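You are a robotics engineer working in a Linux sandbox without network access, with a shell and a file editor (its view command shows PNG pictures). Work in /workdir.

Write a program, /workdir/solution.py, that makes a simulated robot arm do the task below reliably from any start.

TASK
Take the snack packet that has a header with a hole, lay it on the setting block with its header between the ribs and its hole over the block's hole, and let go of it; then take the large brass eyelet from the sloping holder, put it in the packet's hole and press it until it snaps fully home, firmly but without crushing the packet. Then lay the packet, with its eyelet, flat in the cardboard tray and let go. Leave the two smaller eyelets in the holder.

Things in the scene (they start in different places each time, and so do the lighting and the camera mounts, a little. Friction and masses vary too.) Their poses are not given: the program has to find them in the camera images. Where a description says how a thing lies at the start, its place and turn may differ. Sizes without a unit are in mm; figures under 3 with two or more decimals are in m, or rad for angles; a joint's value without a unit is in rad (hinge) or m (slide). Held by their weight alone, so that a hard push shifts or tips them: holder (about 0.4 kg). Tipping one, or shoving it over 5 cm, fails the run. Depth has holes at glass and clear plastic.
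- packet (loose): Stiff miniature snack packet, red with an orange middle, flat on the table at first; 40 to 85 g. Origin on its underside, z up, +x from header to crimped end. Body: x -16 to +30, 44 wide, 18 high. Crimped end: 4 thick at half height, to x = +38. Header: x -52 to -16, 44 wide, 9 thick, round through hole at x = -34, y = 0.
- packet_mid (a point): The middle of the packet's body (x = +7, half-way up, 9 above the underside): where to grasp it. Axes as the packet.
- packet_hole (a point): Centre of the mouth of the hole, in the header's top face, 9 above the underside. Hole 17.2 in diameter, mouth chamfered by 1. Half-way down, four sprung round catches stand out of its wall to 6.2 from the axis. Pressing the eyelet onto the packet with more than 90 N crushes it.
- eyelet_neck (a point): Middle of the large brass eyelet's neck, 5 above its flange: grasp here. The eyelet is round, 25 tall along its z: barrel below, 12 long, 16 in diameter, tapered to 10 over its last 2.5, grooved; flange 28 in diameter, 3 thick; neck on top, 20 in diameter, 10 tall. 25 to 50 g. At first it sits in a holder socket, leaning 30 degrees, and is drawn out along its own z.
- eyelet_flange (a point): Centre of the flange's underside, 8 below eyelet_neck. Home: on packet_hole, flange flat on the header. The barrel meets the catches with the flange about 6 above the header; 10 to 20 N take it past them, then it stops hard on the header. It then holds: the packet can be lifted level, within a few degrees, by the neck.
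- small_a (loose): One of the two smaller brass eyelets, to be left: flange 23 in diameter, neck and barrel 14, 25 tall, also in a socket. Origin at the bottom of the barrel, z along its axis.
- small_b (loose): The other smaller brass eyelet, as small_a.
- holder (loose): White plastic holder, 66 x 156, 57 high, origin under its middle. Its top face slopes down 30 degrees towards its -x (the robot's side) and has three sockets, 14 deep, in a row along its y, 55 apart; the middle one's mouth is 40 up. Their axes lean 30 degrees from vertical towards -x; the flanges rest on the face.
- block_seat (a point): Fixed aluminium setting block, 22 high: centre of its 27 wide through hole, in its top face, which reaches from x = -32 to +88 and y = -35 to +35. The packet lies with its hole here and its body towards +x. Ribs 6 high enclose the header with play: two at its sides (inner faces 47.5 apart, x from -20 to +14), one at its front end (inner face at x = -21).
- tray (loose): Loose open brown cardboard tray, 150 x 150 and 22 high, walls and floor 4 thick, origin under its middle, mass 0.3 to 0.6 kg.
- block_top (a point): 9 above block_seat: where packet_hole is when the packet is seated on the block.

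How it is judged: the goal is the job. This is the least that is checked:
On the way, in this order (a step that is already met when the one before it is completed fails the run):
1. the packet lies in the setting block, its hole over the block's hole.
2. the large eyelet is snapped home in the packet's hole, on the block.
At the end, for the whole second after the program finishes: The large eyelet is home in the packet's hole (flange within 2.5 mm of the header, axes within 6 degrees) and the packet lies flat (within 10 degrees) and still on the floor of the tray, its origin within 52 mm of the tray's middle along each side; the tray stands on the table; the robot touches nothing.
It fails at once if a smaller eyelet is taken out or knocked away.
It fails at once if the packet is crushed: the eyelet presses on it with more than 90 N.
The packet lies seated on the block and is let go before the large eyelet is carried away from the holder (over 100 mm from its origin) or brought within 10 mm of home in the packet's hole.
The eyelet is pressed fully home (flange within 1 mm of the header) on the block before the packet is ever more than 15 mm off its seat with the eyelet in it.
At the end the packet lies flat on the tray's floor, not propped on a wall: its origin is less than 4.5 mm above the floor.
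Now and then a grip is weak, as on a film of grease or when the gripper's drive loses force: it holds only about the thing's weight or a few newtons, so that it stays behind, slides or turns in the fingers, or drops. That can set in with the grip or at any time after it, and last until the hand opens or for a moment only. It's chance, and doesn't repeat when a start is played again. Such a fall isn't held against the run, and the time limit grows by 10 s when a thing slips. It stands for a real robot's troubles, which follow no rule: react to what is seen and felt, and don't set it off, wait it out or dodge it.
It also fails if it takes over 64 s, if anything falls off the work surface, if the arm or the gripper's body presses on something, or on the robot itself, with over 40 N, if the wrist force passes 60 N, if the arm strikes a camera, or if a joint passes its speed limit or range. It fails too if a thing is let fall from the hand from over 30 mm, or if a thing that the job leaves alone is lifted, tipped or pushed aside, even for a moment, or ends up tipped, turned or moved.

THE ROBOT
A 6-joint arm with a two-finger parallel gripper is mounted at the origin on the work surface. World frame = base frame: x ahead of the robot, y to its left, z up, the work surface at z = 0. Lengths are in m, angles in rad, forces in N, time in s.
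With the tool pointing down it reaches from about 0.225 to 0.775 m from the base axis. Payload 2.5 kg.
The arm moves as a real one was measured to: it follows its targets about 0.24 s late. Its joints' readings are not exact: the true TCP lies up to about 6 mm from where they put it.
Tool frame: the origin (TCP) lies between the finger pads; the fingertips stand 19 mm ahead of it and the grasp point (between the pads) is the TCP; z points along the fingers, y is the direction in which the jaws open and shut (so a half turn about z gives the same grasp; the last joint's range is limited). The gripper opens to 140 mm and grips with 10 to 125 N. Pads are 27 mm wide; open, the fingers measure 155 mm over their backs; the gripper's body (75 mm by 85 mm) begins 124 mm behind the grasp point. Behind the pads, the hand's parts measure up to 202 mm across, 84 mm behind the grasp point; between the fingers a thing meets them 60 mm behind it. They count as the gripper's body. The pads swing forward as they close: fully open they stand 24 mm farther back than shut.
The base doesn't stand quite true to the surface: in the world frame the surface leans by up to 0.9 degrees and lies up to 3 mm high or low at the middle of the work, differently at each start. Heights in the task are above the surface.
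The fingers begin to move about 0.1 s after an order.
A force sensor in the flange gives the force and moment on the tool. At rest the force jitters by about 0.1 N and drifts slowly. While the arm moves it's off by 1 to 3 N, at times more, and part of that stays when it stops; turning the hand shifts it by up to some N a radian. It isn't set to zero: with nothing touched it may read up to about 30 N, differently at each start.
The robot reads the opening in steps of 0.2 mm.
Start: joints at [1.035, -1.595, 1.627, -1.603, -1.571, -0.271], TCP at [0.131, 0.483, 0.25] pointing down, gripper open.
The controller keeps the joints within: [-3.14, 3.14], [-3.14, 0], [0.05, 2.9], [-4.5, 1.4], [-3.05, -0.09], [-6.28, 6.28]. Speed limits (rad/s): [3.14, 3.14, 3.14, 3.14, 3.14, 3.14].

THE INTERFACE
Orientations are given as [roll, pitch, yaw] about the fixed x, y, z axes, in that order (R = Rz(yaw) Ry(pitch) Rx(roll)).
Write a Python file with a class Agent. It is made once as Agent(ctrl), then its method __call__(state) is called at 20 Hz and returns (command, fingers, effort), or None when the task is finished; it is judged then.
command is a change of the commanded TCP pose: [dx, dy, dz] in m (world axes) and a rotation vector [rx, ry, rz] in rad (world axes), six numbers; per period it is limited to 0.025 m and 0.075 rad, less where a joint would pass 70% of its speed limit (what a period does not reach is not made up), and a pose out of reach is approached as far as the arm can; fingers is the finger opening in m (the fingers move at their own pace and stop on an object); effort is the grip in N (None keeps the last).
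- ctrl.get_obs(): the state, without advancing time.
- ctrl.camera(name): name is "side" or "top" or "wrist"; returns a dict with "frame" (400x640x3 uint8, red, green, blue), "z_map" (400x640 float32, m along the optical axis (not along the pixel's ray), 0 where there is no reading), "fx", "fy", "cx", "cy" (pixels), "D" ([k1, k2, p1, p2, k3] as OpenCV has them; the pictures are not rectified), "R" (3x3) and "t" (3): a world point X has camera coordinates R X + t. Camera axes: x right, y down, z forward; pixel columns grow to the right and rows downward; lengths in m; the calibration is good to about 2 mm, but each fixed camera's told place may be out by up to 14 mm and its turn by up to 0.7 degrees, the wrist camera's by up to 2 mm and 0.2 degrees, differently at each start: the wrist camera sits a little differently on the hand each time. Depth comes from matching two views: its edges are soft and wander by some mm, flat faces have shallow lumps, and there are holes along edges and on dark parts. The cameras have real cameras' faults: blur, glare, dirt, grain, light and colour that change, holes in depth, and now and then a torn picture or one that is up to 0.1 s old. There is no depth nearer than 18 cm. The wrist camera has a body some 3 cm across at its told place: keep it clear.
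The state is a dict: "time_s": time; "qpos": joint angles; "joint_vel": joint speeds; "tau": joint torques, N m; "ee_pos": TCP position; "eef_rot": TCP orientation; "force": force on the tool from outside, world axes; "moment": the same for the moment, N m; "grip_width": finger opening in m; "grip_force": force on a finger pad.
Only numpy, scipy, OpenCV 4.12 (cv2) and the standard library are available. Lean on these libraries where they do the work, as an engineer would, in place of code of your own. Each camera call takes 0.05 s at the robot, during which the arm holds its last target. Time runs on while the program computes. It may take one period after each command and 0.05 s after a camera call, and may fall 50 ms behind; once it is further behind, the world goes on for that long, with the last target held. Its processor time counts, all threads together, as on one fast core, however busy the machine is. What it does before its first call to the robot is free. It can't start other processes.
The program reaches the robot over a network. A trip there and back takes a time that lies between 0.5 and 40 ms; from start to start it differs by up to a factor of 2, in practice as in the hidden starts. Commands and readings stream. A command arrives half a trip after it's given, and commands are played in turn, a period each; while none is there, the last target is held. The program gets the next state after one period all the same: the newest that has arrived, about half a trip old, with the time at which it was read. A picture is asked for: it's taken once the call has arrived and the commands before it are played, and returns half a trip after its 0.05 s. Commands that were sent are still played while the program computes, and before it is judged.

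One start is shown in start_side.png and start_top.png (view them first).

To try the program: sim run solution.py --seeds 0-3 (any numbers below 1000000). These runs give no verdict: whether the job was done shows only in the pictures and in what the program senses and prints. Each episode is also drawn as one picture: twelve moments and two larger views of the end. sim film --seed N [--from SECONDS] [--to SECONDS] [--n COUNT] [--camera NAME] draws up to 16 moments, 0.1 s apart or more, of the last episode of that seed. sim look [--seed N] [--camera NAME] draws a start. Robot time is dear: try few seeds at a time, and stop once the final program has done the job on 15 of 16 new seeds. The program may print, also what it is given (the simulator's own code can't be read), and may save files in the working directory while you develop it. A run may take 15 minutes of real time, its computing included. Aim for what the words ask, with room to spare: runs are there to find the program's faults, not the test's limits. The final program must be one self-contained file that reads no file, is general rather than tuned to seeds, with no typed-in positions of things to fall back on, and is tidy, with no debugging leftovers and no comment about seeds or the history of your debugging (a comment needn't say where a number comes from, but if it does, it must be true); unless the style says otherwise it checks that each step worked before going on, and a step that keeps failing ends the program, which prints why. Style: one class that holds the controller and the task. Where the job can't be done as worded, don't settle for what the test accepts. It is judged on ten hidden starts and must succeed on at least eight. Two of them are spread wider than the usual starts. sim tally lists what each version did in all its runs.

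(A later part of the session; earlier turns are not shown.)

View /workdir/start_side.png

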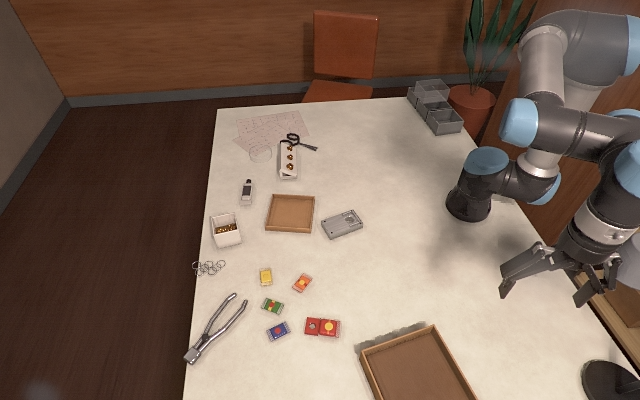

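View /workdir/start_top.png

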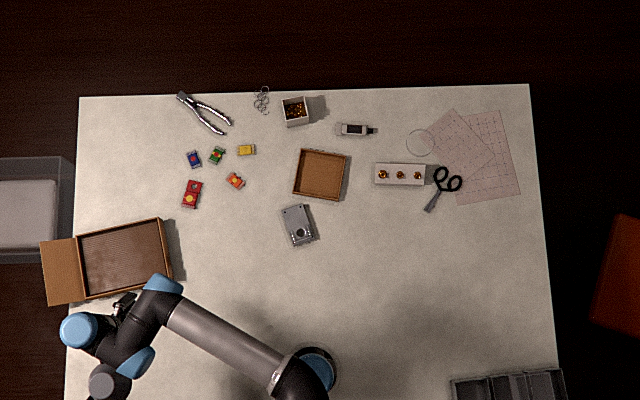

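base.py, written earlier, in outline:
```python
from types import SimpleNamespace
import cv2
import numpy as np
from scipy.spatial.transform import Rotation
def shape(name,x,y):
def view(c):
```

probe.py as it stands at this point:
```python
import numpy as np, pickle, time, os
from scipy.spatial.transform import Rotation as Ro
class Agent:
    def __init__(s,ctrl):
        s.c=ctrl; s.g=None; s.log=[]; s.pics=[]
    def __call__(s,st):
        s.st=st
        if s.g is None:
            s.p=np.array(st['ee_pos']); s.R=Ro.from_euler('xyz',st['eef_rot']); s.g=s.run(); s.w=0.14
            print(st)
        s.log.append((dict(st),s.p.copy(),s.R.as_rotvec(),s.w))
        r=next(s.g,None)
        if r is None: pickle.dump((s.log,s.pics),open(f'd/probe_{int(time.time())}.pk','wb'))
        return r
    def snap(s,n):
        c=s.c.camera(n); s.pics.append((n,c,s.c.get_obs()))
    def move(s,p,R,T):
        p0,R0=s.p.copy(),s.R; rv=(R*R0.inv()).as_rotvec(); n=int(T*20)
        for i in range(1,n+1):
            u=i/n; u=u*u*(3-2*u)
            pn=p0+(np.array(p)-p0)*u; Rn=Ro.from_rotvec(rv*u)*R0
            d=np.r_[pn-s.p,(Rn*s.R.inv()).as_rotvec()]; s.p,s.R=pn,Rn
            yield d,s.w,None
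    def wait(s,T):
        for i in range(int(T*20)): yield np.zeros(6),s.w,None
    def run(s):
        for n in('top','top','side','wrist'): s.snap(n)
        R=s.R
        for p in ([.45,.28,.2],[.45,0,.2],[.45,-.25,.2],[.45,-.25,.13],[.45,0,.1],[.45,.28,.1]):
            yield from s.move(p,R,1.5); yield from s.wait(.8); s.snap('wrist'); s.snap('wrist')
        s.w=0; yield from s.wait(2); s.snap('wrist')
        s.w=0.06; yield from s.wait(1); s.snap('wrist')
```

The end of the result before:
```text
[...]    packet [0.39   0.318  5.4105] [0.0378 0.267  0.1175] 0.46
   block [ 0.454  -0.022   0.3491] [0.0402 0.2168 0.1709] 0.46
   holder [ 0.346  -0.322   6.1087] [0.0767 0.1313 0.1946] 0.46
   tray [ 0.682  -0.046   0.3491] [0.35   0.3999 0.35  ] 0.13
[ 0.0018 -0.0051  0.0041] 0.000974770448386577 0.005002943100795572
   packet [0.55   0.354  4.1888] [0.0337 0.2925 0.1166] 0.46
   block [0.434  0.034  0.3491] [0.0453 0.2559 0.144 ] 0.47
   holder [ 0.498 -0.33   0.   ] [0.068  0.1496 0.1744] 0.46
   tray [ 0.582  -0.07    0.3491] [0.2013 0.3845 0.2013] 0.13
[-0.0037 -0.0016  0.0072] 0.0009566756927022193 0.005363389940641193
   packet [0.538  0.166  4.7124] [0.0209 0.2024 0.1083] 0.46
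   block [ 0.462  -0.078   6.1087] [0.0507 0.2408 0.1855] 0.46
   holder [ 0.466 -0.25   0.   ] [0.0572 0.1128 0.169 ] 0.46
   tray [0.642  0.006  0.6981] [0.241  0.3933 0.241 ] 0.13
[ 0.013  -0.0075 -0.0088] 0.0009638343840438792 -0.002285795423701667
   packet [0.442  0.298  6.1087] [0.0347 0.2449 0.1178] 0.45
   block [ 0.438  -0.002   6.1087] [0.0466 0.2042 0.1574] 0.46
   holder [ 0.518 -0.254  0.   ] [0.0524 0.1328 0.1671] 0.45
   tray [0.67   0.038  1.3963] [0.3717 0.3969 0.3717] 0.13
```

```bash
cd /workdir; cat > probe3.py <<'E'
import sys; sys.path.insert(0,'/workdir')
import numpy as np, pickle, time, os
from scipy.spatial.transform import Rotation as Ro
import base
from probe import Agent as A
def down(yaw): return Ro.from_euler('xyz',[np.pi,0,yaw])
def u(a): return np.array([np.cos(a),np.sin(a),0])
class Agent(A):
    def run(s):
        yield from s.move([.55,0,.39],down(np.pi),2.6); yield from s.wait(.6); s.snap('wrist')
        v=base.view(s.pics[-1][1]); o={n:base.match(v,n)[0] for n in('packet','block','holder')}
        at=lambda n,x,z:np.r_[o[n][:2],v.plane@[*o[n][:2],1]+z]+x*u(o[n][2])
        # holder
        R=Ro.from_euler('z',o['holder'][2])*Ro.from_euler('y',-np.pi/6)*down(np.pi); ax=-R.as_matrix()[:,2]; tx=R.as_matrix()[:,0]
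        s.w=.036
        yield from s.move(at('holder',0,.04)+ax*.07-tx*.03,R,2); yield from s.wait(.6); s.snap('wrist'); s.snap('wrist')
        yield from s.move(at('holder',0,.04)+ax*.05,R,.6); yield from s.wait(.6); s.snap('wrist')
        s.w=.06
        yield from s.move(at('block',.041,.12),down(o['block'][2]+np.pi),1.5); yield from s.wait(.6); s.snap('wrist')
        yield from s.move(at('block',.041,.075),down(o['block'][2]+np.pi),.6); yield from s.wait(.6); s.snap('wrist')
        R=down(o['packet'][2]+np.pi)
        yield from s.move(at('packet',.04,.08),R,3); yield from s.wait(.6); s.snap('wrist')
        yield from s.move(at('packet',.007,.055),R,.6); yield from s.wait(.6); s.snap('wrist')
        s.w=.064
        yield from s.move(at('packet',.007,.028),R,.6); yield from s.wait(.6); s.snap('wrist')
        f0=s.st['force'][2]
        for i in range(100):
            if s.st['force'][2]-f0>4: break
            s.p=s.p-[0,0,.0003]; yield np.array([0,0,-.0003,0,0,0]),s.w,40
        yield from s.wait(.7)
        yield from s.move(s.p+[0,0,.006],R,.3); yield from s.wait(.4)
        s.w=.03; yield from s.wait(.8)
        yield from s.move(s.p+[0,0,.02],R,.5); yield from s.wait(.6); s.snap('wrist')
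        yield from s.move(at('block',.041,.075),down(o['block'][2]+np.pi),3); yield from s.wait(.6); s.snap('wrist')
        yield from s.move(at('block',.07,.075),down(o['block'][2]+np.pi),.6); yield from s.wait(.6); s.snap('wrist')
E
sed -i 's/probe_{int(time.time())}/p3_{time.time_ns()}/; s/print(st)/pass/' probe.py
sim run probe3.py --seeds 8,10,5; ls d
```

```text
seed 8: ran (30.32 s, 1.32 s of it while the program computed)
  peaks (forces smoothed over 0.04 s; joint_speed as a share of its limit): {'wrist_N': 25.76, 'joint_speed': 0.6}
seed 10: ran (30.17 s, 1.32 s of it while the program computed)
  peaks (forces smoothed over 0.04 s; joint_speed as a share of its limit): {'wrist_N': 30.44, 'joint_speed': 0.6}
seed 5: ran (29.57 s, 1.38 s of it while the program computed)
  peaks (forces smoothed over 0.04 s; joint_speed as a share of its limit): {'wrist_N': 28.17, 'joint_speed': 0.6}
seed 5 drawn, picture: /workdir/pics/film_12_5.png
seed 8 drawn, picture: /workdir/pics/film_12_8.png
seed 10 drawn, picture: /workdir/pics/film_12_10.png
3 run
p3_1799221651537702228.pk
p3_1799221654432513729.pk
p3_1799221661845590811.pk
probe_1799221382.pk
sv_1799221514880000853.pk
sv_1799221515143861992.pk
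sv_1799221515356949314.pk
sv_1799221515702627681.pk
sv_1799221523782426461.pk
sv_1799221524127856958.pk
sv_1799221524179269374.pk
sv_1799221525077857927.pk
```

```bash
cd /workdir; cat > v3.py <<'E'
import pickle,glob,numpy as np,cv2,base
np.set_printoptions(precision=4,suppress=True,linewidth=200)
for k,f in enumerate(sorted(glob.glob('d/p3*'))):
    log,pics=pickle.load(open(f,'rb'));out=[]
    for n,c,st in pics:
        v=base.view(c); print(st['ee_pos'],v.plane,v.plane@[*st['ee_pos'][:2],1],v.sd)
        h=cv2.applyColorMap(np.clip((v.h+.005)/.07*255,0,255).astype('u1'),cv2.COLORMAP_TURBO);h[~v.ok]=0
        g=np.clip(c['frame'][...,::-1]*(170/np.percentile(c['frame'],80)),0,255).astype('u1')
        out.append(np.hstack([g[:280,100:500],h[:280,100:500]]))
    out=out[1:2]+out[3:]+out[:1]
    cv2.imwrite(f'm{k}.png',np.vstack([np.hstack(out[i:i+2]) for i in range(0,10,2)]))
    t0=pics[-4][2]['time_s']
    F=[(st['time_s'],p[2],st['ee_pos'][2],st['force'][2],w,st['grip_width'],st['grip_force']) for st,p,r,w in log if st['time_s']>t0]
    F=np.array(F); i=F[:,3].argmax()
    if k==0: print(F[i-20:i+45])
    else: print(F[i-16:i+2])
E
python3 v3.py
```

View /workdir/m0.png

View /workdir/m1.png

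View /workdir/m2.png

```text
[0.5499 0.0001 0.39  ] [ 0.006   0.0074 -0.0037] -0.00035805704033151434 0.0009617369775869111
[ 0.4451 -0.2355  0.113 ] [ 0.0002  0.0005 -0.004 ] -0.003987268146553905 0.0007769550914507853
[ 0.4451 -0.2355  0.113 ] [ 0.0006  0.0004 -0.0042] -0.003982597538664834 0.0007809341346757295
[ 0.4294 -0.2383  0.0807] [-0.0003  0.0006 -0.0037] -0.004021365951604619 0.0007416926911097341
[0.543  0.0658 0.1198] [ 0.0064  0.0084 -0.0024] 0.001663466113908238 0.0007438013561496516
[0.543  0.066  0.0749] [ 0.0066  0.0083 -0.0023] 0.0018455123763027152 0.0007179826850818739
[0.498  0.134  0.0806] [ 0.0078  0.0098 -0.0027] 0.002528947547338603 0.0007188989258452047
[0.498  0.1669 0.0557] [ 0.0082  0.0104 -0.0027] 0.0031080433951215665 0.0006897711779182157
[0.498  0.167  0.0287] [ 0.0082  0.0101 -0.0026] 0.0031921345175147026 0.0006696706720422716
[0.498  0.167  0.0443] [ 0.0082  0.0104 -0.0027] 0.0031414261993736323 0.0006704336775263046
[0.543  0.066  0.0748] [ 0.0067  0.0084 -0.0023] 0.0018676183531289828 0.0007090016423902154
[0.5719 0.066  0.0748] [ 0.0069  0.0083 -0.0025] 0.0020185818050058504 0.0007176640942219281
[[19.5667  0.0208  0.0223  0.1552  0.064   0.064   0.    ]
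 [19.6167  0.0205  0.022  -0.0437  0.064   0.064   0.    ]
 [19.6667  0.0202  0.0217 -0.289   0.064   0.064   0.    ]
 [19.7167  0.0199  0.0214 -0.0947  0.064   0.064   0.    ]
 [19.7667  0.0196  0.0211 -0.1708  0.064   0.064   0.    ]
 [19.8167  0.0193  0.0208 -0.0329  0.064   0.064   0.    ]
 [19.8667  0.019   0.0205  0.1167  0.064   0.064   0.    ]
 [19.9167  0.0187  0.0202 -0.4652  0.064   0.064   0.    ]
 [19.9667  0.0184  0.02    5.0795  0.064   0.064   2.699 ]
 [20.0167  0.0184  0.0199  9.7396  0.064   0.064   5.1423]
 [20.0667  0.0184  0.0198 14.0592  0.064   0.064   7.3641]
 [20.1167  0.0184  0.0198 17.601   0.064   0.064   9.0559]
 [20.1667  0.0184  0.0197 20.0558  0.064   0.064  10.238 ]
 [20.2167  0.0184  0.0197 21.7055  0.064   0.064  11.0494]
 [20.2667  0.0184  0.0197 22.7154  0.064   0.064  11.5997]
 [20.3167  0.0184  0.0197 23.5657  0.064   0.064  11.9762]
 [20.3667  0.0184  0.0197 23.8853  0.064   0.064  12.2228]
 [20.4167  0.0184  0.0197 24.1156  0.064   0.064  12.3923]
 [20.4667  0.0184  0.0197 24.5795  0.064   0.064  12.507 ]
 [20.5167  0.0184  0.0196 24.3907  0.064   0.064  12.5787]
 [20.5667  0.0184  0.0196 25.0798  0.064   0.064  12.6306]
 [20.6167  0.0184  0.0196 24.7986  0.064   0.064  12.6624]
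 [20.6667  0.0184  0.0196 24.4601  0.064   0.064  12.6832]
 [20.7167  0.0189  0.0196 25.0359  0.064   0.064  12.6989]
 [20.7667  0.02    0.0196 24.6971  0.064   0.064  12.5758]
 [20.8167  0.0214  0.0197 22.3317  0.064   0.064  11.4818]
 [20.8667  0.0229  0.0198 16.2866  0.064   0.064   8.4022]
 [20.9167  0.024   0.02    6.3418  0.064   0.064   3.3997]
 [20.9667  0.0244  0.0203 -0.7554  0.064   0.064   0.    ]
 [21.0167  0.0244  0.021   0.0552  0.064   0.064   0.    ]
 [21.0667  0.0244  0.0218 -0.653   0.064   0.064   0.    ]
 [21.1167  0.0244  0.0225 -1.0561  0.064   0.064   0.    ]
 [21.1667  0.0244  0.0231 -0.6825  0.064   0.064   0.    ]
 [21.2167  0.0244  0.0235 -0.7274  0.064   0.064   0.    ]
 [21.2667  0.0244  0.0238 -0.4222  0.064   0.064   0.    ]
 [21.3167  0.0244  0.024  -1.2255  0.064   0.064   0.    ]
 [21.3667  0.0244  0.0241 -0.4408  0.064   0.064   0.    ]
 [21.4167  0.0244  0.0242 -1.0091  0.03    0.064   0.    ]
 [21.4667  0.0244  0.0243 -1.0225  0.03    0.064   0.    ]
 [21.5167  0.0244  0.0243 -0.8647  0.03    0.0581  0.    ]
 [21.5667  0.0244  0.0244  0.8659  0.03    0.0458  0.8201]
 [21.6167  0.0244  0.0247  2.4855  0.03    0.0425 38.7564]
 [21.6667  0.0244  0.0247  3.7803  0.03    0.0425 38.8703]
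 [21.7167  0.0244  0.0247  3.4837  0.03    0.0425 38.86  ]
 [21.7667  0.0244  0.0247  3.4142  0.03    0.0425 38.8557]
 [21.8167  0.0244  0.0247  3.1954  0.03    0.0425 38.8518]
 [21.8667  0.0244  0.0247  2.708   0.03    0.0425 38.8504]
 [21.9167  0.0244  0.0247  3.1679  0.03    0.0425 38.8492]
 [21.9667  0.0244  0.0247  3.3102  0.03    0.0425 38.8488]
 [22.0167  0.0244  0.0247  3.1158  0.03    0.0425 38.8482]
 [22.0667  0.0244  0.0247  3.1363  0.03    0.0425 38.8475]
 [22.1167  0.0244  0.0247  3.3237  0.03    0.0425 38.8467]
 [22.1667  0.0244  0.0247  2.9581  0.03    0.0425 38.8467]
 [22.2167  0.025   0.0247  2.9546  0.03    0.0425 38.8461]
 [22.2667  0.0265  0.0248  2.47    0.03    0.0425 38.8127]
 [22.3167  0.0287  0.0248  0.864   0.03    0.0425 38.6485]
 [22.3667  0.0315  0.0249 -0.9764  0.03    0.0425 38.6247]
 [22.4167  0.0344  0.0255 -1.1845  0.03    0.0425 38.6261]
 [22.4667  0.0374  0.0267 -2.1983  0.03    0.0425 38.6274]
 [22.5167  0.0401  0.0283 -2.7637  0.03    0.0425 38.628 ]
 [22.5667  0.0423  0.0303 -2.5076  0.03    0.0425 38.6284]
 [22.6167  0.0439  0.0325 -1.738   0.03    0.0425 38.6287]
 [22.6667  0.0444  0.0349 -1.8768  0.03    0.0425 38.6289]
 [22.7167  0.0444  0.0371 -1.7148  0.03    0.0425 38.6291]
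 [22.7667  0.0444  0.0391 -1.2349  0.03    0.0425 38.6293]]
[0.5499 0.0001 0.39  ] [ 0.0019 -0.0052  0.0041] 0.005147065834029031 0.0009476845513764418
[ 0.489  -0.3299  0.1225] [-0.0036 -0.0128  0.002 ] 0.004429796734069052 0.0007938106679319665
[ 0.489  -0.3299  0.1224] [-0.003  -0.0129  0.0016] 0.004418090668523256 0.0007917551225519947
[ 0.473  -0.33    0.0901] [-0.0039 -0.0126  0.0019] 0.0042549111902239235 0.000746468969530083
[0.4725 0.0478 0.1247] [ 0.0012 -0.0049  0.0041] 0.004447594353044733 0.0007536119478194356
[0.4725 0.048  0.0798] [ 0.0013 -0.0048  0.0039] 0.004300715277706227 0.0007043319803717327
[0.53   0.3193 0.0833] [ 0.0053 -0.0031  0.0026] 0.004374731433781233 0.0007152876904767917
[0.5465 0.3479 0.0584] [ 0.0056 -0.0026  0.0021] 0.004300972143795136 0.0007052813569194389
[0.5465 0.3479 0.0314] [ 0.0055 -0.0027  0.0022] 0.004231536748001599 0.0006861401635574292
[0.5465 0.3479 0.0422] [ 0.0053 -0.0028  0.0023] 0.004276894013727792 0.0006967306054646032
[0.4725 0.0481 0.0797] [ 0.0011 -0.0046  0.004 ] 0.004291263262474586 0.000710367925788867
[0.4997 0.0579 0.0797] [ 0.0021 -0.0049  0.0036] 0.004401864999508862 0.0007316662983450108
[[20.5083  0.0175  0.019   4.4612  0.064   0.064   0.    ]
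 [20.5583  0.0172  0.0187  4.6991  0.064   0.064   0.    ]
 [20.6083  0.0169  0.0184  4.182   0.064   0.064   0.    ]
 [20.6583  0.0166  0.0182  8.4128  0.064   0.064   1.8813]
 [20.7083  0.0163  0.0181 12.2064  0.064   0.064   4.0489]
 [20.7583  0.0163  0.018  15.6702  0.064   0.064   5.8188]
 [20.8083  0.0163  0.018  19.3166  0.064   0.064   7.488 ]
 [20.8583  0.0163  0.0179 21.9042  0.064   0.064   8.7233]
 [20.9083  0.0163  0.0179 23.8654  0.064   0.064   9.5811]
 [20.9583  0.0163  0.0179 25.1047  0.064   0.064  10.1705]
 [21.0083  0.0163  0.0179 26.4351  0.064   0.064  10.5697]
 [21.0583  0.0163  0.0179 26.4214  0.064   0.064  10.8384]
 [21.1083  0.0163  0.0179 27.0474  0.064   0.064  11.0205]
 [21.1583  0.0163  0.0179 27.0116  0.064   0.064  11.1404]
 [21.2083  0.0163  0.0179 26.9259  0.064   0.064  11.2217]
 [21.2583  0.0163  0.0178 27.0805  0.064   0.064  11.2754]
 [21.3083  0.0163  0.0178 27.6525  0.064   0.064  11.3128]
 [21.3583  0.0163  0.0178 27.0802  0.064   0.064  11.3385]]
[0.5499 0.0001 0.39  ] [-0.0034 -0.0016  0.0071] 0.005202138820898571 0.0009638706164102445
[ 0.457  -0.2499  0.1216] [-0.0088 -0.0096  0.0052] 0.003539374821094797 0.0007972130588856877
[ 0.457  -0.25    0.1215] [-0.009  -0.0096  0.0052] 0.0035278705407086686 0.0007816581054508756
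[ 0.441  -0.25    0.0893] [-0.009  -0.0095  0.0051] 0.003475648146366321 0.0007537893050690378
[ 0.5024 -0.0852  0.1256] [-0.0054 -0.0029  0.0069] 0.004440973300813594 0.000755140880431354
[ 0.5024 -0.0851  0.0807] [-0.0054 -0.0028  0.0068] 0.004320041356351557 0.0007103220477055176
[0.538 0.126 0.085] [-0.0037  0.0019  0.0071] 0.00534179459174568 0.0007106585601302915
[0.538  0.1589 0.06  ] [-0.0034  0.0026  0.0069] 0.005477013748990978 0.0007028530036140079
[0.538 0.159 0.033] [-0.0035  0.0027  0.0069] 0.0054249696956182245 0.0006823990812727949
[0.538  0.159  0.0451] [-0.0035  0.0027  0.0069] 0.005448938723896091 0.000689936788452883
[ 0.5024 -0.0851  0.0806] [-0.0052 -0.0027  0.0067] 0.004320089005299995 0.0007143784710772114
[ 0.5309 -0.0901  0.0806] [-0.005  -0.0026  0.0066] 0.004143737457078046 0.0007145796924118022
[[20.5     0.0195  0.021   6.2721  0.064   0.064   0.    ]
 [20.55    0.0192  0.0207 12.3558  0.064   0.064   3.4813]
 [20.6     0.0192  0.0207 17.3389  0.064   0.064   5.6992]
 [20.65    0.0192  0.0206 22.7497  0.064   0.064   8.24  ]
 [20.7     0.0192  0.0206 26.524   0.064   0.064  10.1547]
 [20.75    0.0192  0.0206 28.6875  0.064   0.064  11.4795]
 [20.8     0.0192  0.0206 30.4028  0.064   0.064  12.3879]
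 [20.85    0.0192  0.0206 32.2347  0.064   0.064  13.0072]
 [20.9     0.0192  0.0205 33.0086  0.064   0.064  13.4231]
 [20.95    0.0192  0.0205 33.2169  0.064   0.064  13.7058]
 [21.      0.0192  0.0205 33.8245  0.064   0.064  13.8912]
 [21.05    0.0192  0.0205 34.0364  0.064   0.064  14.0163]
 [21.1     0.0192  0.0205 34.2307  0.064   0.064  14.1027]
 [21.15    0.0192  0.0205 34.0079  0.064   0.064  14.1557]
 [21.2     0.0192  0.0205 34.3294  0.064   0.064  14.1962]
 [21.25    0.0192  0.0205 34.3115  0.064   0.064  14.2184]
 [21.3     0.0196  0.0205 34.5245  0.064   0.064  14.2332]
 [21.35    0.0207  0.0205 34.0271  0.064   0.064  14.0322]]
```

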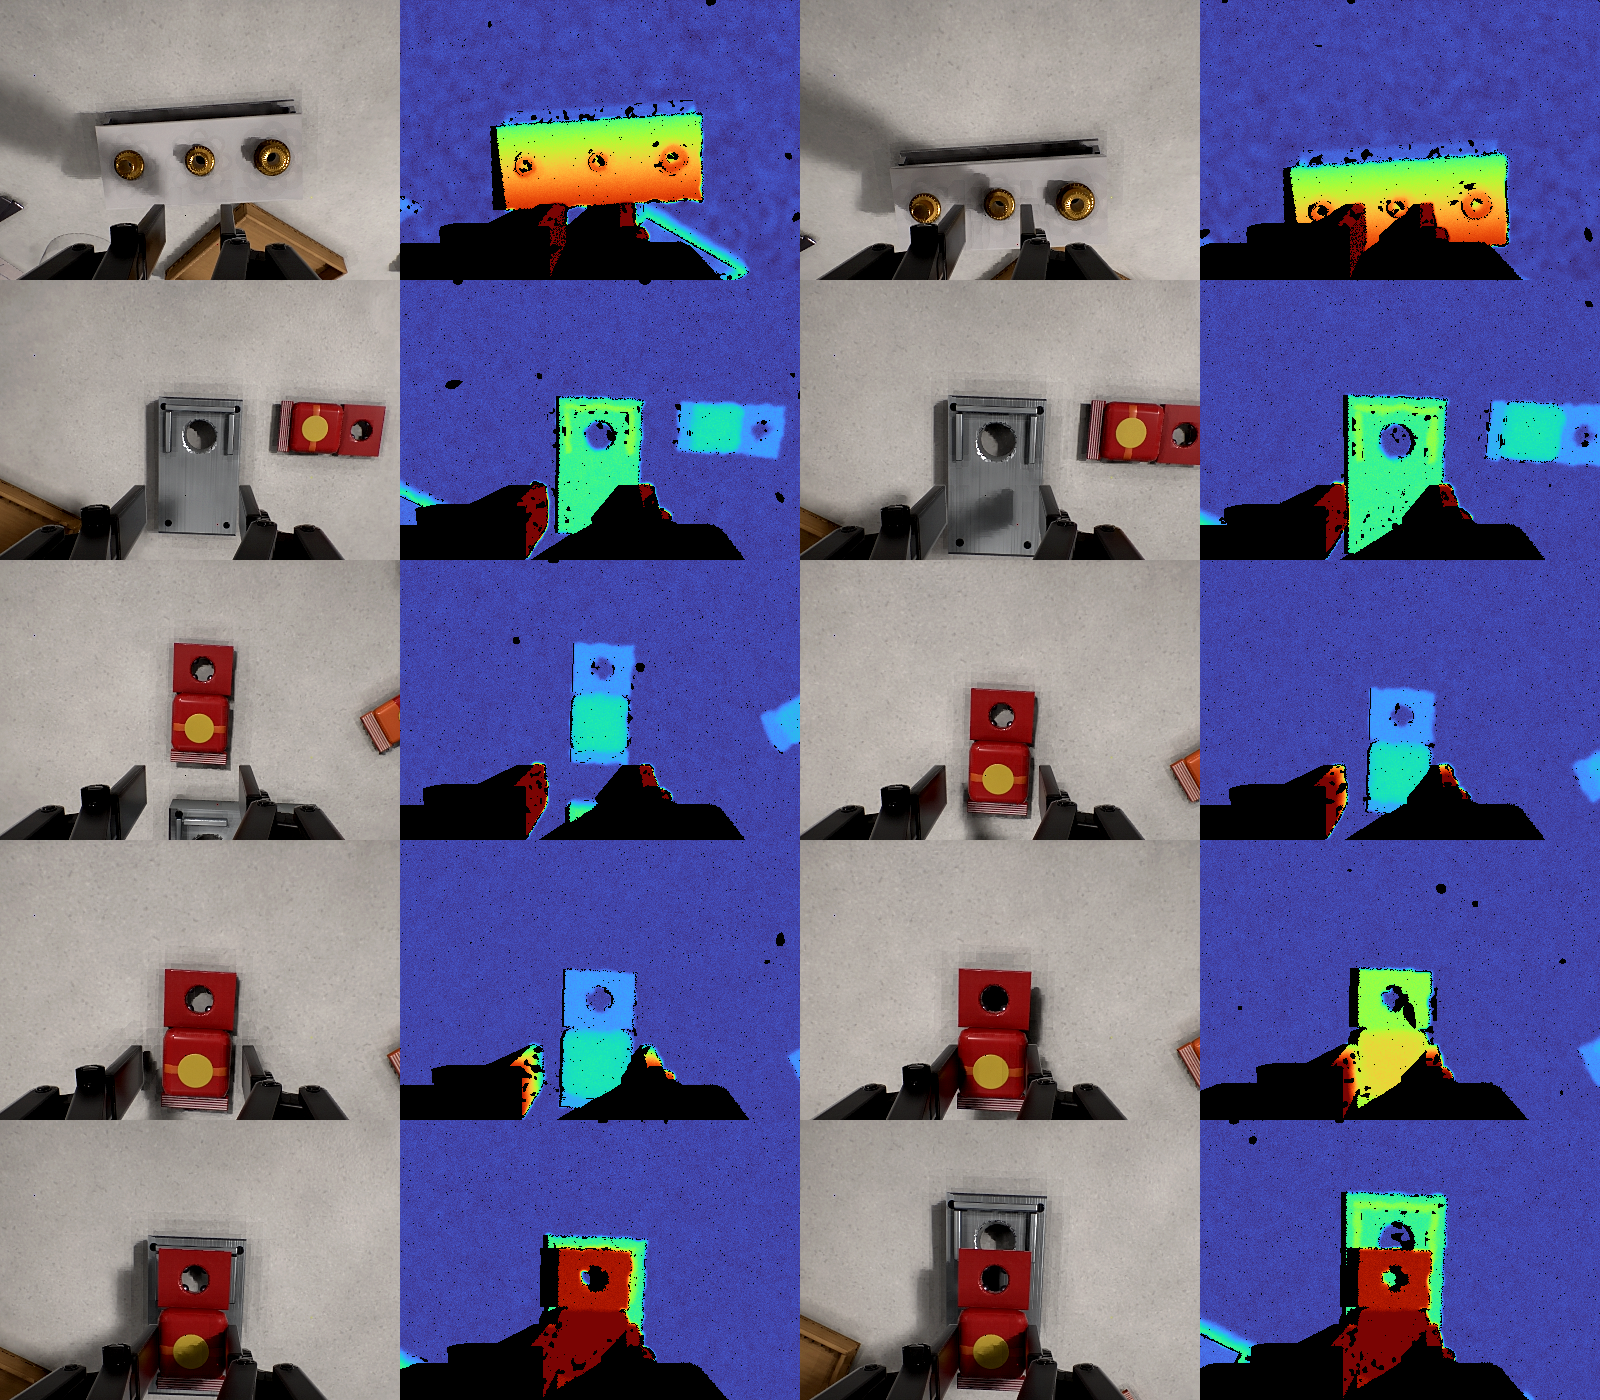

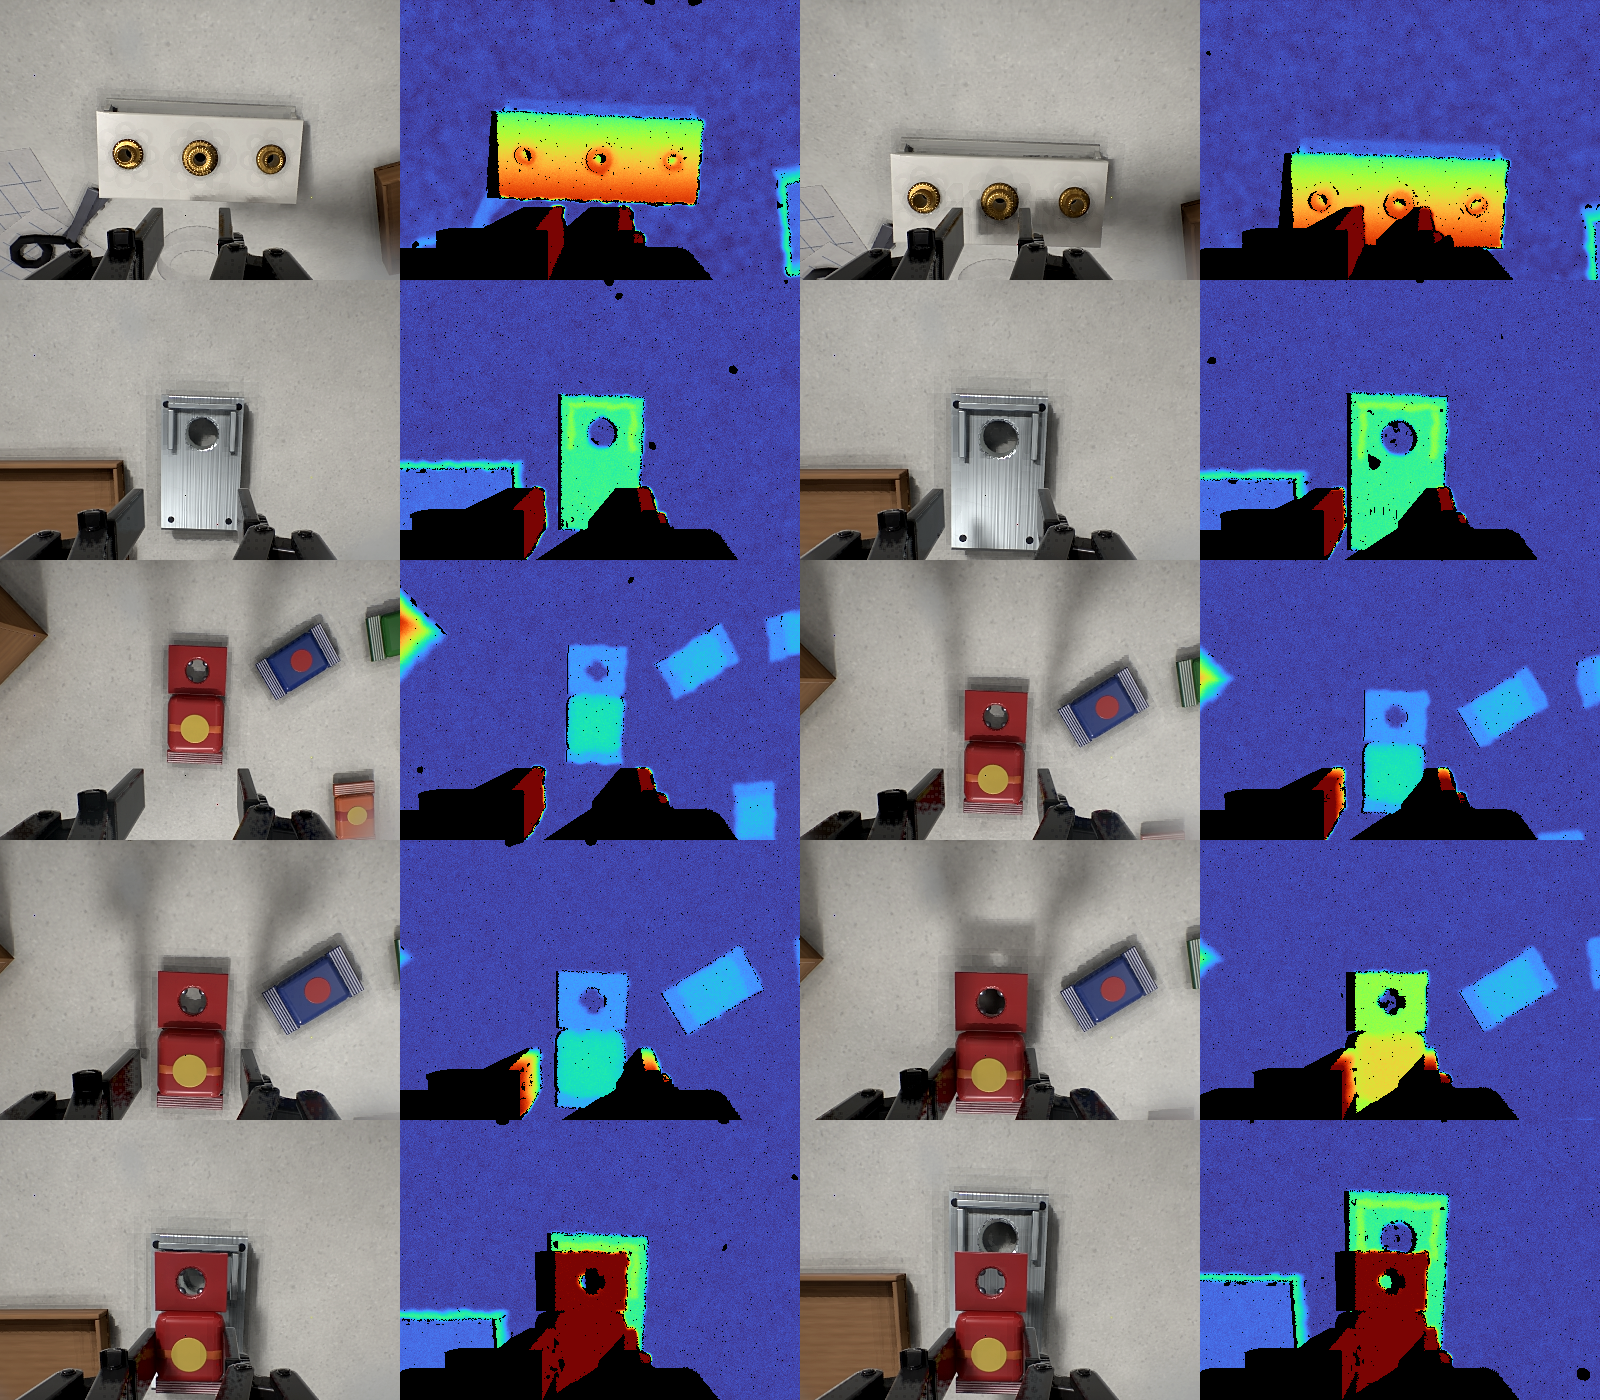

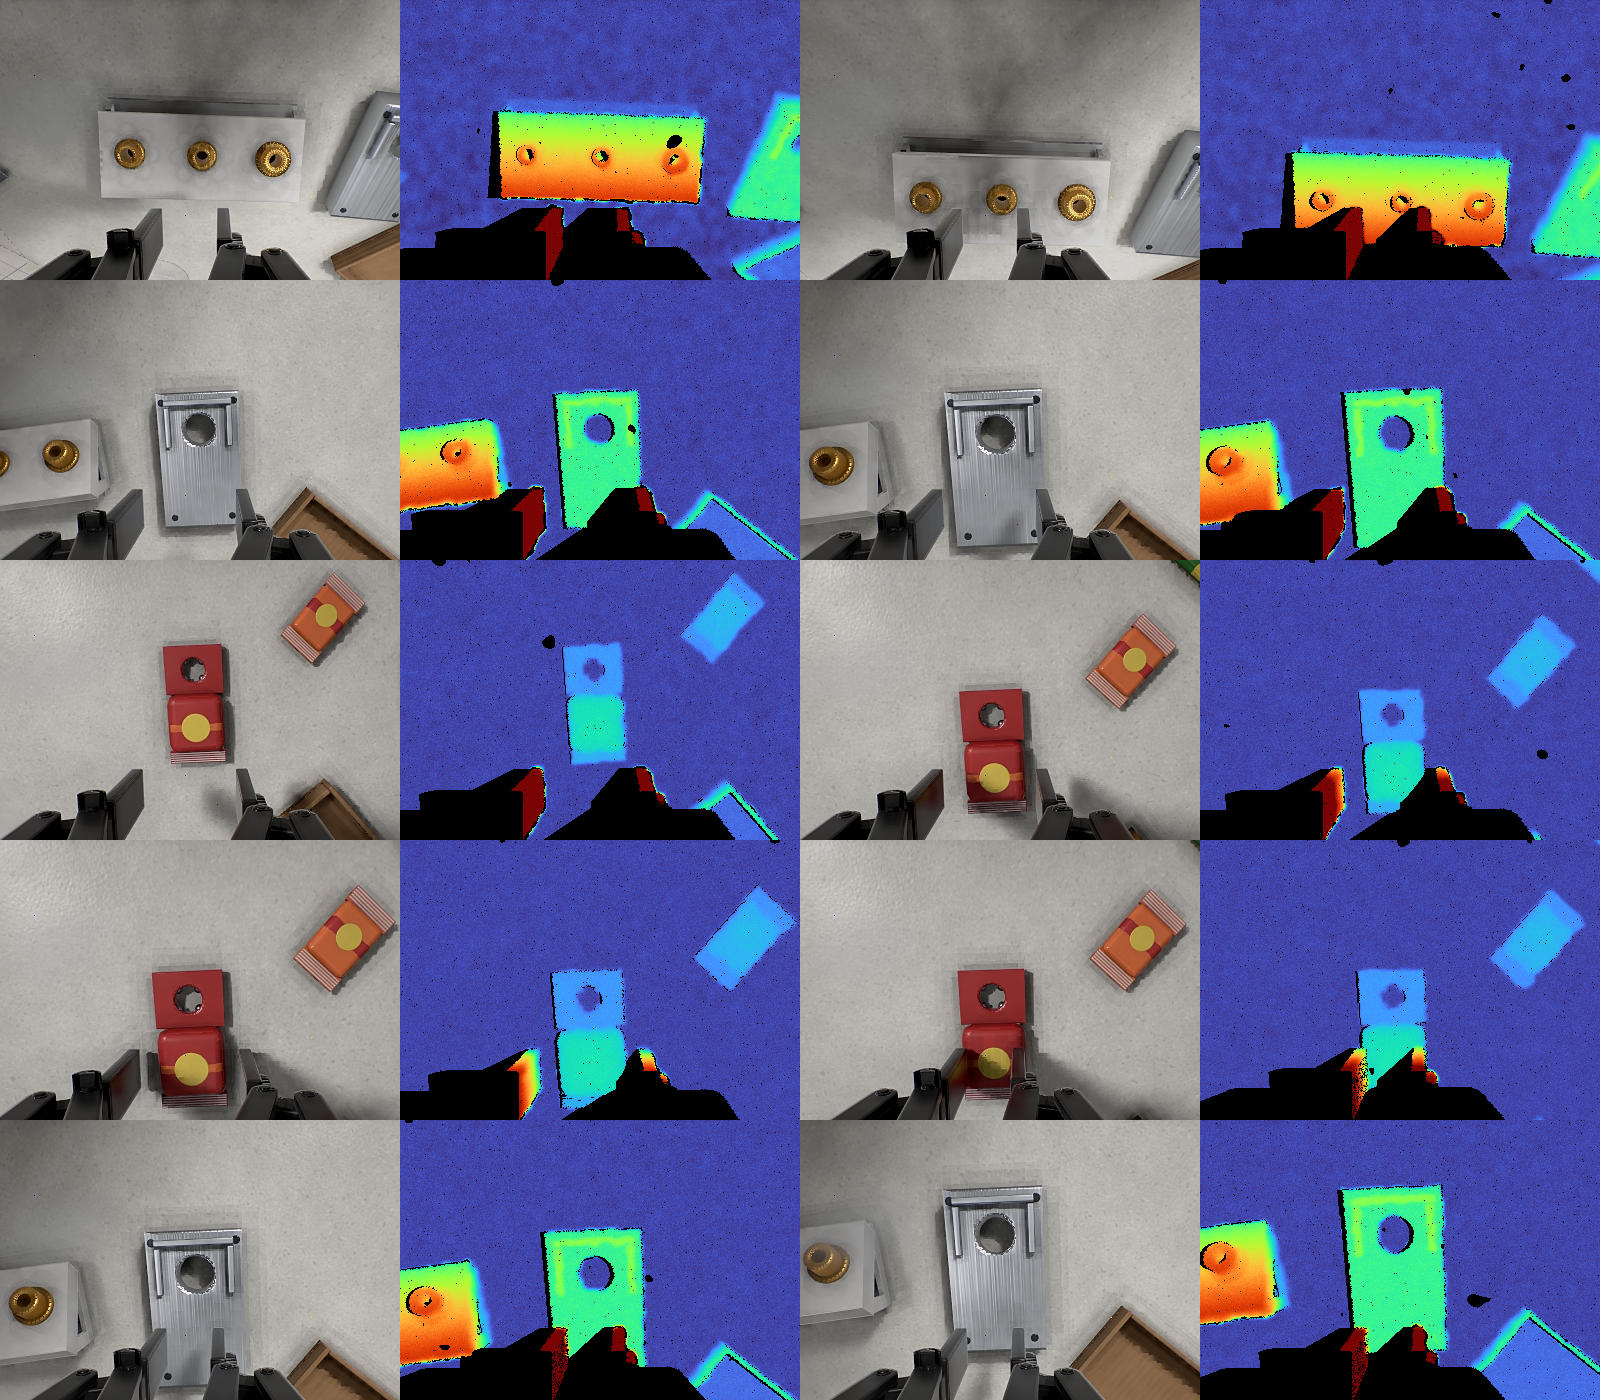

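```bash
cd /workdir; cat > v4.py <<'E'
import pickle,glob,numpy as np,cv2,base
np.set_printoptions(precision=4,suppress=True,linewidth=200)
fs=sorted(glob.glob('d/p3*'))
log,pics=pickle.load(open(fs[2],'rb'))
F=np.array([(st['time_s'],p[2],st['ee_pos'][2],st['force'][2],w,st['grip_width'],st['grip_force']) for st,p,r,w in log if w==.03]); print(F[:45])
for f in fs:
    log,pics=pickle.load(open(f,'rb'))
    print([ (st['grip_width'],round(st['grip_force'],1)) for st,p,r,w in log if w==.03][::12])
    v=base.view(pics[0][1]); p=base.match(v,'tray')[0]
    q=(v.P[v.ok][:,:2]-p[:2])@np.array([[np.cos(p[2]),-np.sin(p[2])],[np.sin(p[2]),np.cos(p[2])]]); d=abs(q).max(1)*1e3
    print([round(1e3*np.median(v.h[v.ok][(d>a)&(d<a+3)]),1) for a in range(50,92,3)])
out=[]
for f in fs:
    log,pics=pickle.load(open(f,'rb'))
    r=[]
    for i,(y,x) in ((1,(110,250)),(5,(105,245)),(9,(115,245))):
        c=pics[i][1];g=np.clip(c['frame'][...,::-1]*(170/np.percentile(c['frame'],80)),0,255).astype('u1')
        r.append(cv2.resize(g[y:y+100,x:x+150 if i==1 else x+110],None,fx=4,fy=4,interpolation=cv2.INTER_NEAREST))
    out.append(np.hstack(r))
cv2.imwrite('m0.png',np.vstack(out))
E
python3 v4.py
```

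View /workdir/m0.png

```text
[[22.      0.0252  0.025   4.636   0.03    0.064   0.    ]
 [22.05    0.0252  0.0251  4.6488  0.03    0.064   0.    ]
 [22.1     0.0252  0.0251  4.6248  0.03    0.0581  0.    ]
 [22.15    0.0252  0.0251  5.0468  0.03    0.0458  0.    ]
 [22.2     0.0252  0.0255  7.5225  0.03    0.042  41.052 ]
 [22.25    0.0252  0.0255  8.0695  0.03    0.042  40.9282]
 [22.3     0.0252  0.0255  7.9707  0.03    0.042  40.9268]
 [22.35    0.0252  0.0255  7.6032  0.03    0.042  40.9257]
 [22.4     0.0252  0.0254  7.0741  0.03    0.042  40.8872]
 [22.45    0.0252  0.0253  4.222   0.03    0.0435 12.4225]
 [22.5     0.0252  0.0252  4.7038  0.03    0.0439  2.894 ]
 [22.55    0.0252  0.0252  4.9575  0.03    0.0439  2.1564]
 [22.6     0.0252  0.0252  5.1665  0.03    0.0439  2.0546]
 [22.65    0.0252  0.0252  5.1484  0.03    0.0439  2.0402]
 [22.7     0.0252  0.0252  4.8743  0.03    0.0439  2.036 ]
 [22.75    0.0252  0.0252  4.8675  0.03    0.0439  2.0343]
 [22.8     0.0257  0.0252  4.9333  0.03    0.0439  2.0342]
 [22.85    0.0273  0.0252  5.0906  0.03    0.0439  2.0176]
 [22.9     0.0295  0.0253  5.0056  0.03    0.0439  2.0018]
 [22.95    0.0322  0.0256  5.2376  0.03    0.0439  1.9882]
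 [23.      0.0352  0.0263  4.1676  0.03    0.0439  1.9579]
 [23.05    0.0381  0.0275  4.7295  0.03    0.0439  1.9094]
 [23.1     0.0409  0.0291  4.2095  0.03    0.0439  1.8444]
 [23.15    0.0431  0.0311  4.0828  0.03    0.0439  1.7617]
 [23.2     0.0446  0.0333  3.9468  0.03    0.0439  1.6551]
 [23.25    0.0452  0.0357  4.2895  0.03    0.0439  1.5327]
 [23.3     0.0452  0.0379  4.4454  0.03    0.0439  1.6696]
 [23.35    0.0452  0.0399  4.9689  0.03    0.0439  1.9673]
 [23.4     0.0452  0.0415  5.2154  0.03    0.0375  0.    ]
 [23.45    0.0452  0.0426  4.9171  0.03    0.0303  0.    ]
 [23.5     0.0452  0.0434  4.7204  0.03    0.0299  0.    ]
 [23.55    0.0452  0.044   4.914   0.03    0.0299  0.    ]
 [23.6     0.0452  0.0444  4.742   0.03    0.0299  0.    ]
 [23.65    0.0452  0.0446  4.8815  0.03    0.0299  0.    ]
 [23.7     0.0452  0.0448  4.1823  0.03    0.0299  0.    ]
 [23.75    0.0452  0.0449  4.2318  0.03    0.0299  0.    ]
 [23.8     0.0452  0.045   4.3982  0.03    0.0299  0.    ]
 [23.85    0.0452  0.0451  4.604   0.03    0.0299  0.    ]
 [23.975   0.0452  0.0451  4.3891  0.03    0.0299  0.    ]
 [24.025   0.0453  0.0451  4.1745  0.03    0.0299  0.    ]
 [24.075   0.0454  0.0452  4.5876  0.03    0.0299  0.    ]
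 [24.125   0.0456  0.0452  3.9691  0.03    0.0299  0.    ]
 [24.175   0.0459  0.0452  3.7088  0.03    0.0299  0.    ]
 [24.225   0.0462  0.0453  4.5443  0.03    0.0299  0.    ]
 [24.275   0.0465  0.0454  4.9249  0.03    0.0299  0.    ]]
[(0.063984, 0.0), (0.042484, 38.8), (0.042484, 38.6), (0.042484, 38.6), (0.042484, 38.6), (0.042484, 38.7), (0.042484, 38.7), (0.042484, 38.7), (0.042484, 38.7), (0.042484, 38.7), (0.042484, 38.7), (0.042484, 38.7)]
[np.float64(4.1), np.float64(4.0), np.float64(4.1), np.float64(4.1), np.float64(4.5), np.float64(4.9), np.float64(9.1), np.float64(15.3), np.float64(13.0), np.float64(6.2), np.float64(1.3), np.float64(0.4), np.float64(0.1), np.float64(0.0)]
[(0.063984, 0.0), (0.042140000000000004, 40.5), (0.042140000000000004, 40.2), (0.042140000000000004, 40.2), (0.042140000000000004, 40.2), (0.042140000000000004, 40.3), (0.042140000000000004, 40.3), (0.042140000000000004, 40.3), (0.042140000000000004, 40.3), (0.042140000000000004, 40.3), (0.042140000000000004, 40.3), (0.042140000000000004, 40.3)]
[np.float64(3.7), np.float64(3.7), np.float64(3.8), np.float64(3.9), np.float64(4.1), np.float64(5.0), np.float64(9.6), np.float64(13.6), np.float64(12.0), np.float64(3.9), np.float64(0.9), np.float64(0.3), np.float64(0.0), np.float64(-0.0)]
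[(0.063984, 0.0), (0.04386, 2.1), (0.04386, 1.7), (0.029928, 0.0), (0.029928, 0.0), (0.029928, 0.0), (0.029928, 0.0), (0.029928, 0.0), (0.029928, 0.0), (0.029928, 0.0), (0.029928, 0.0), (0.029928, 0.0)]
[np.float64(3.7), np.float64(3.7), np.float64(3.7), np.float64(3.6), np.float64(3.9), np.float64(5.1), np.float64(9.2), np.float64(13.0), np.float64(12.4), np.float64(6.9), np.float64(1.6), np.float64(0.3), np.float64(-0.0), np.float64(0.0)]
```

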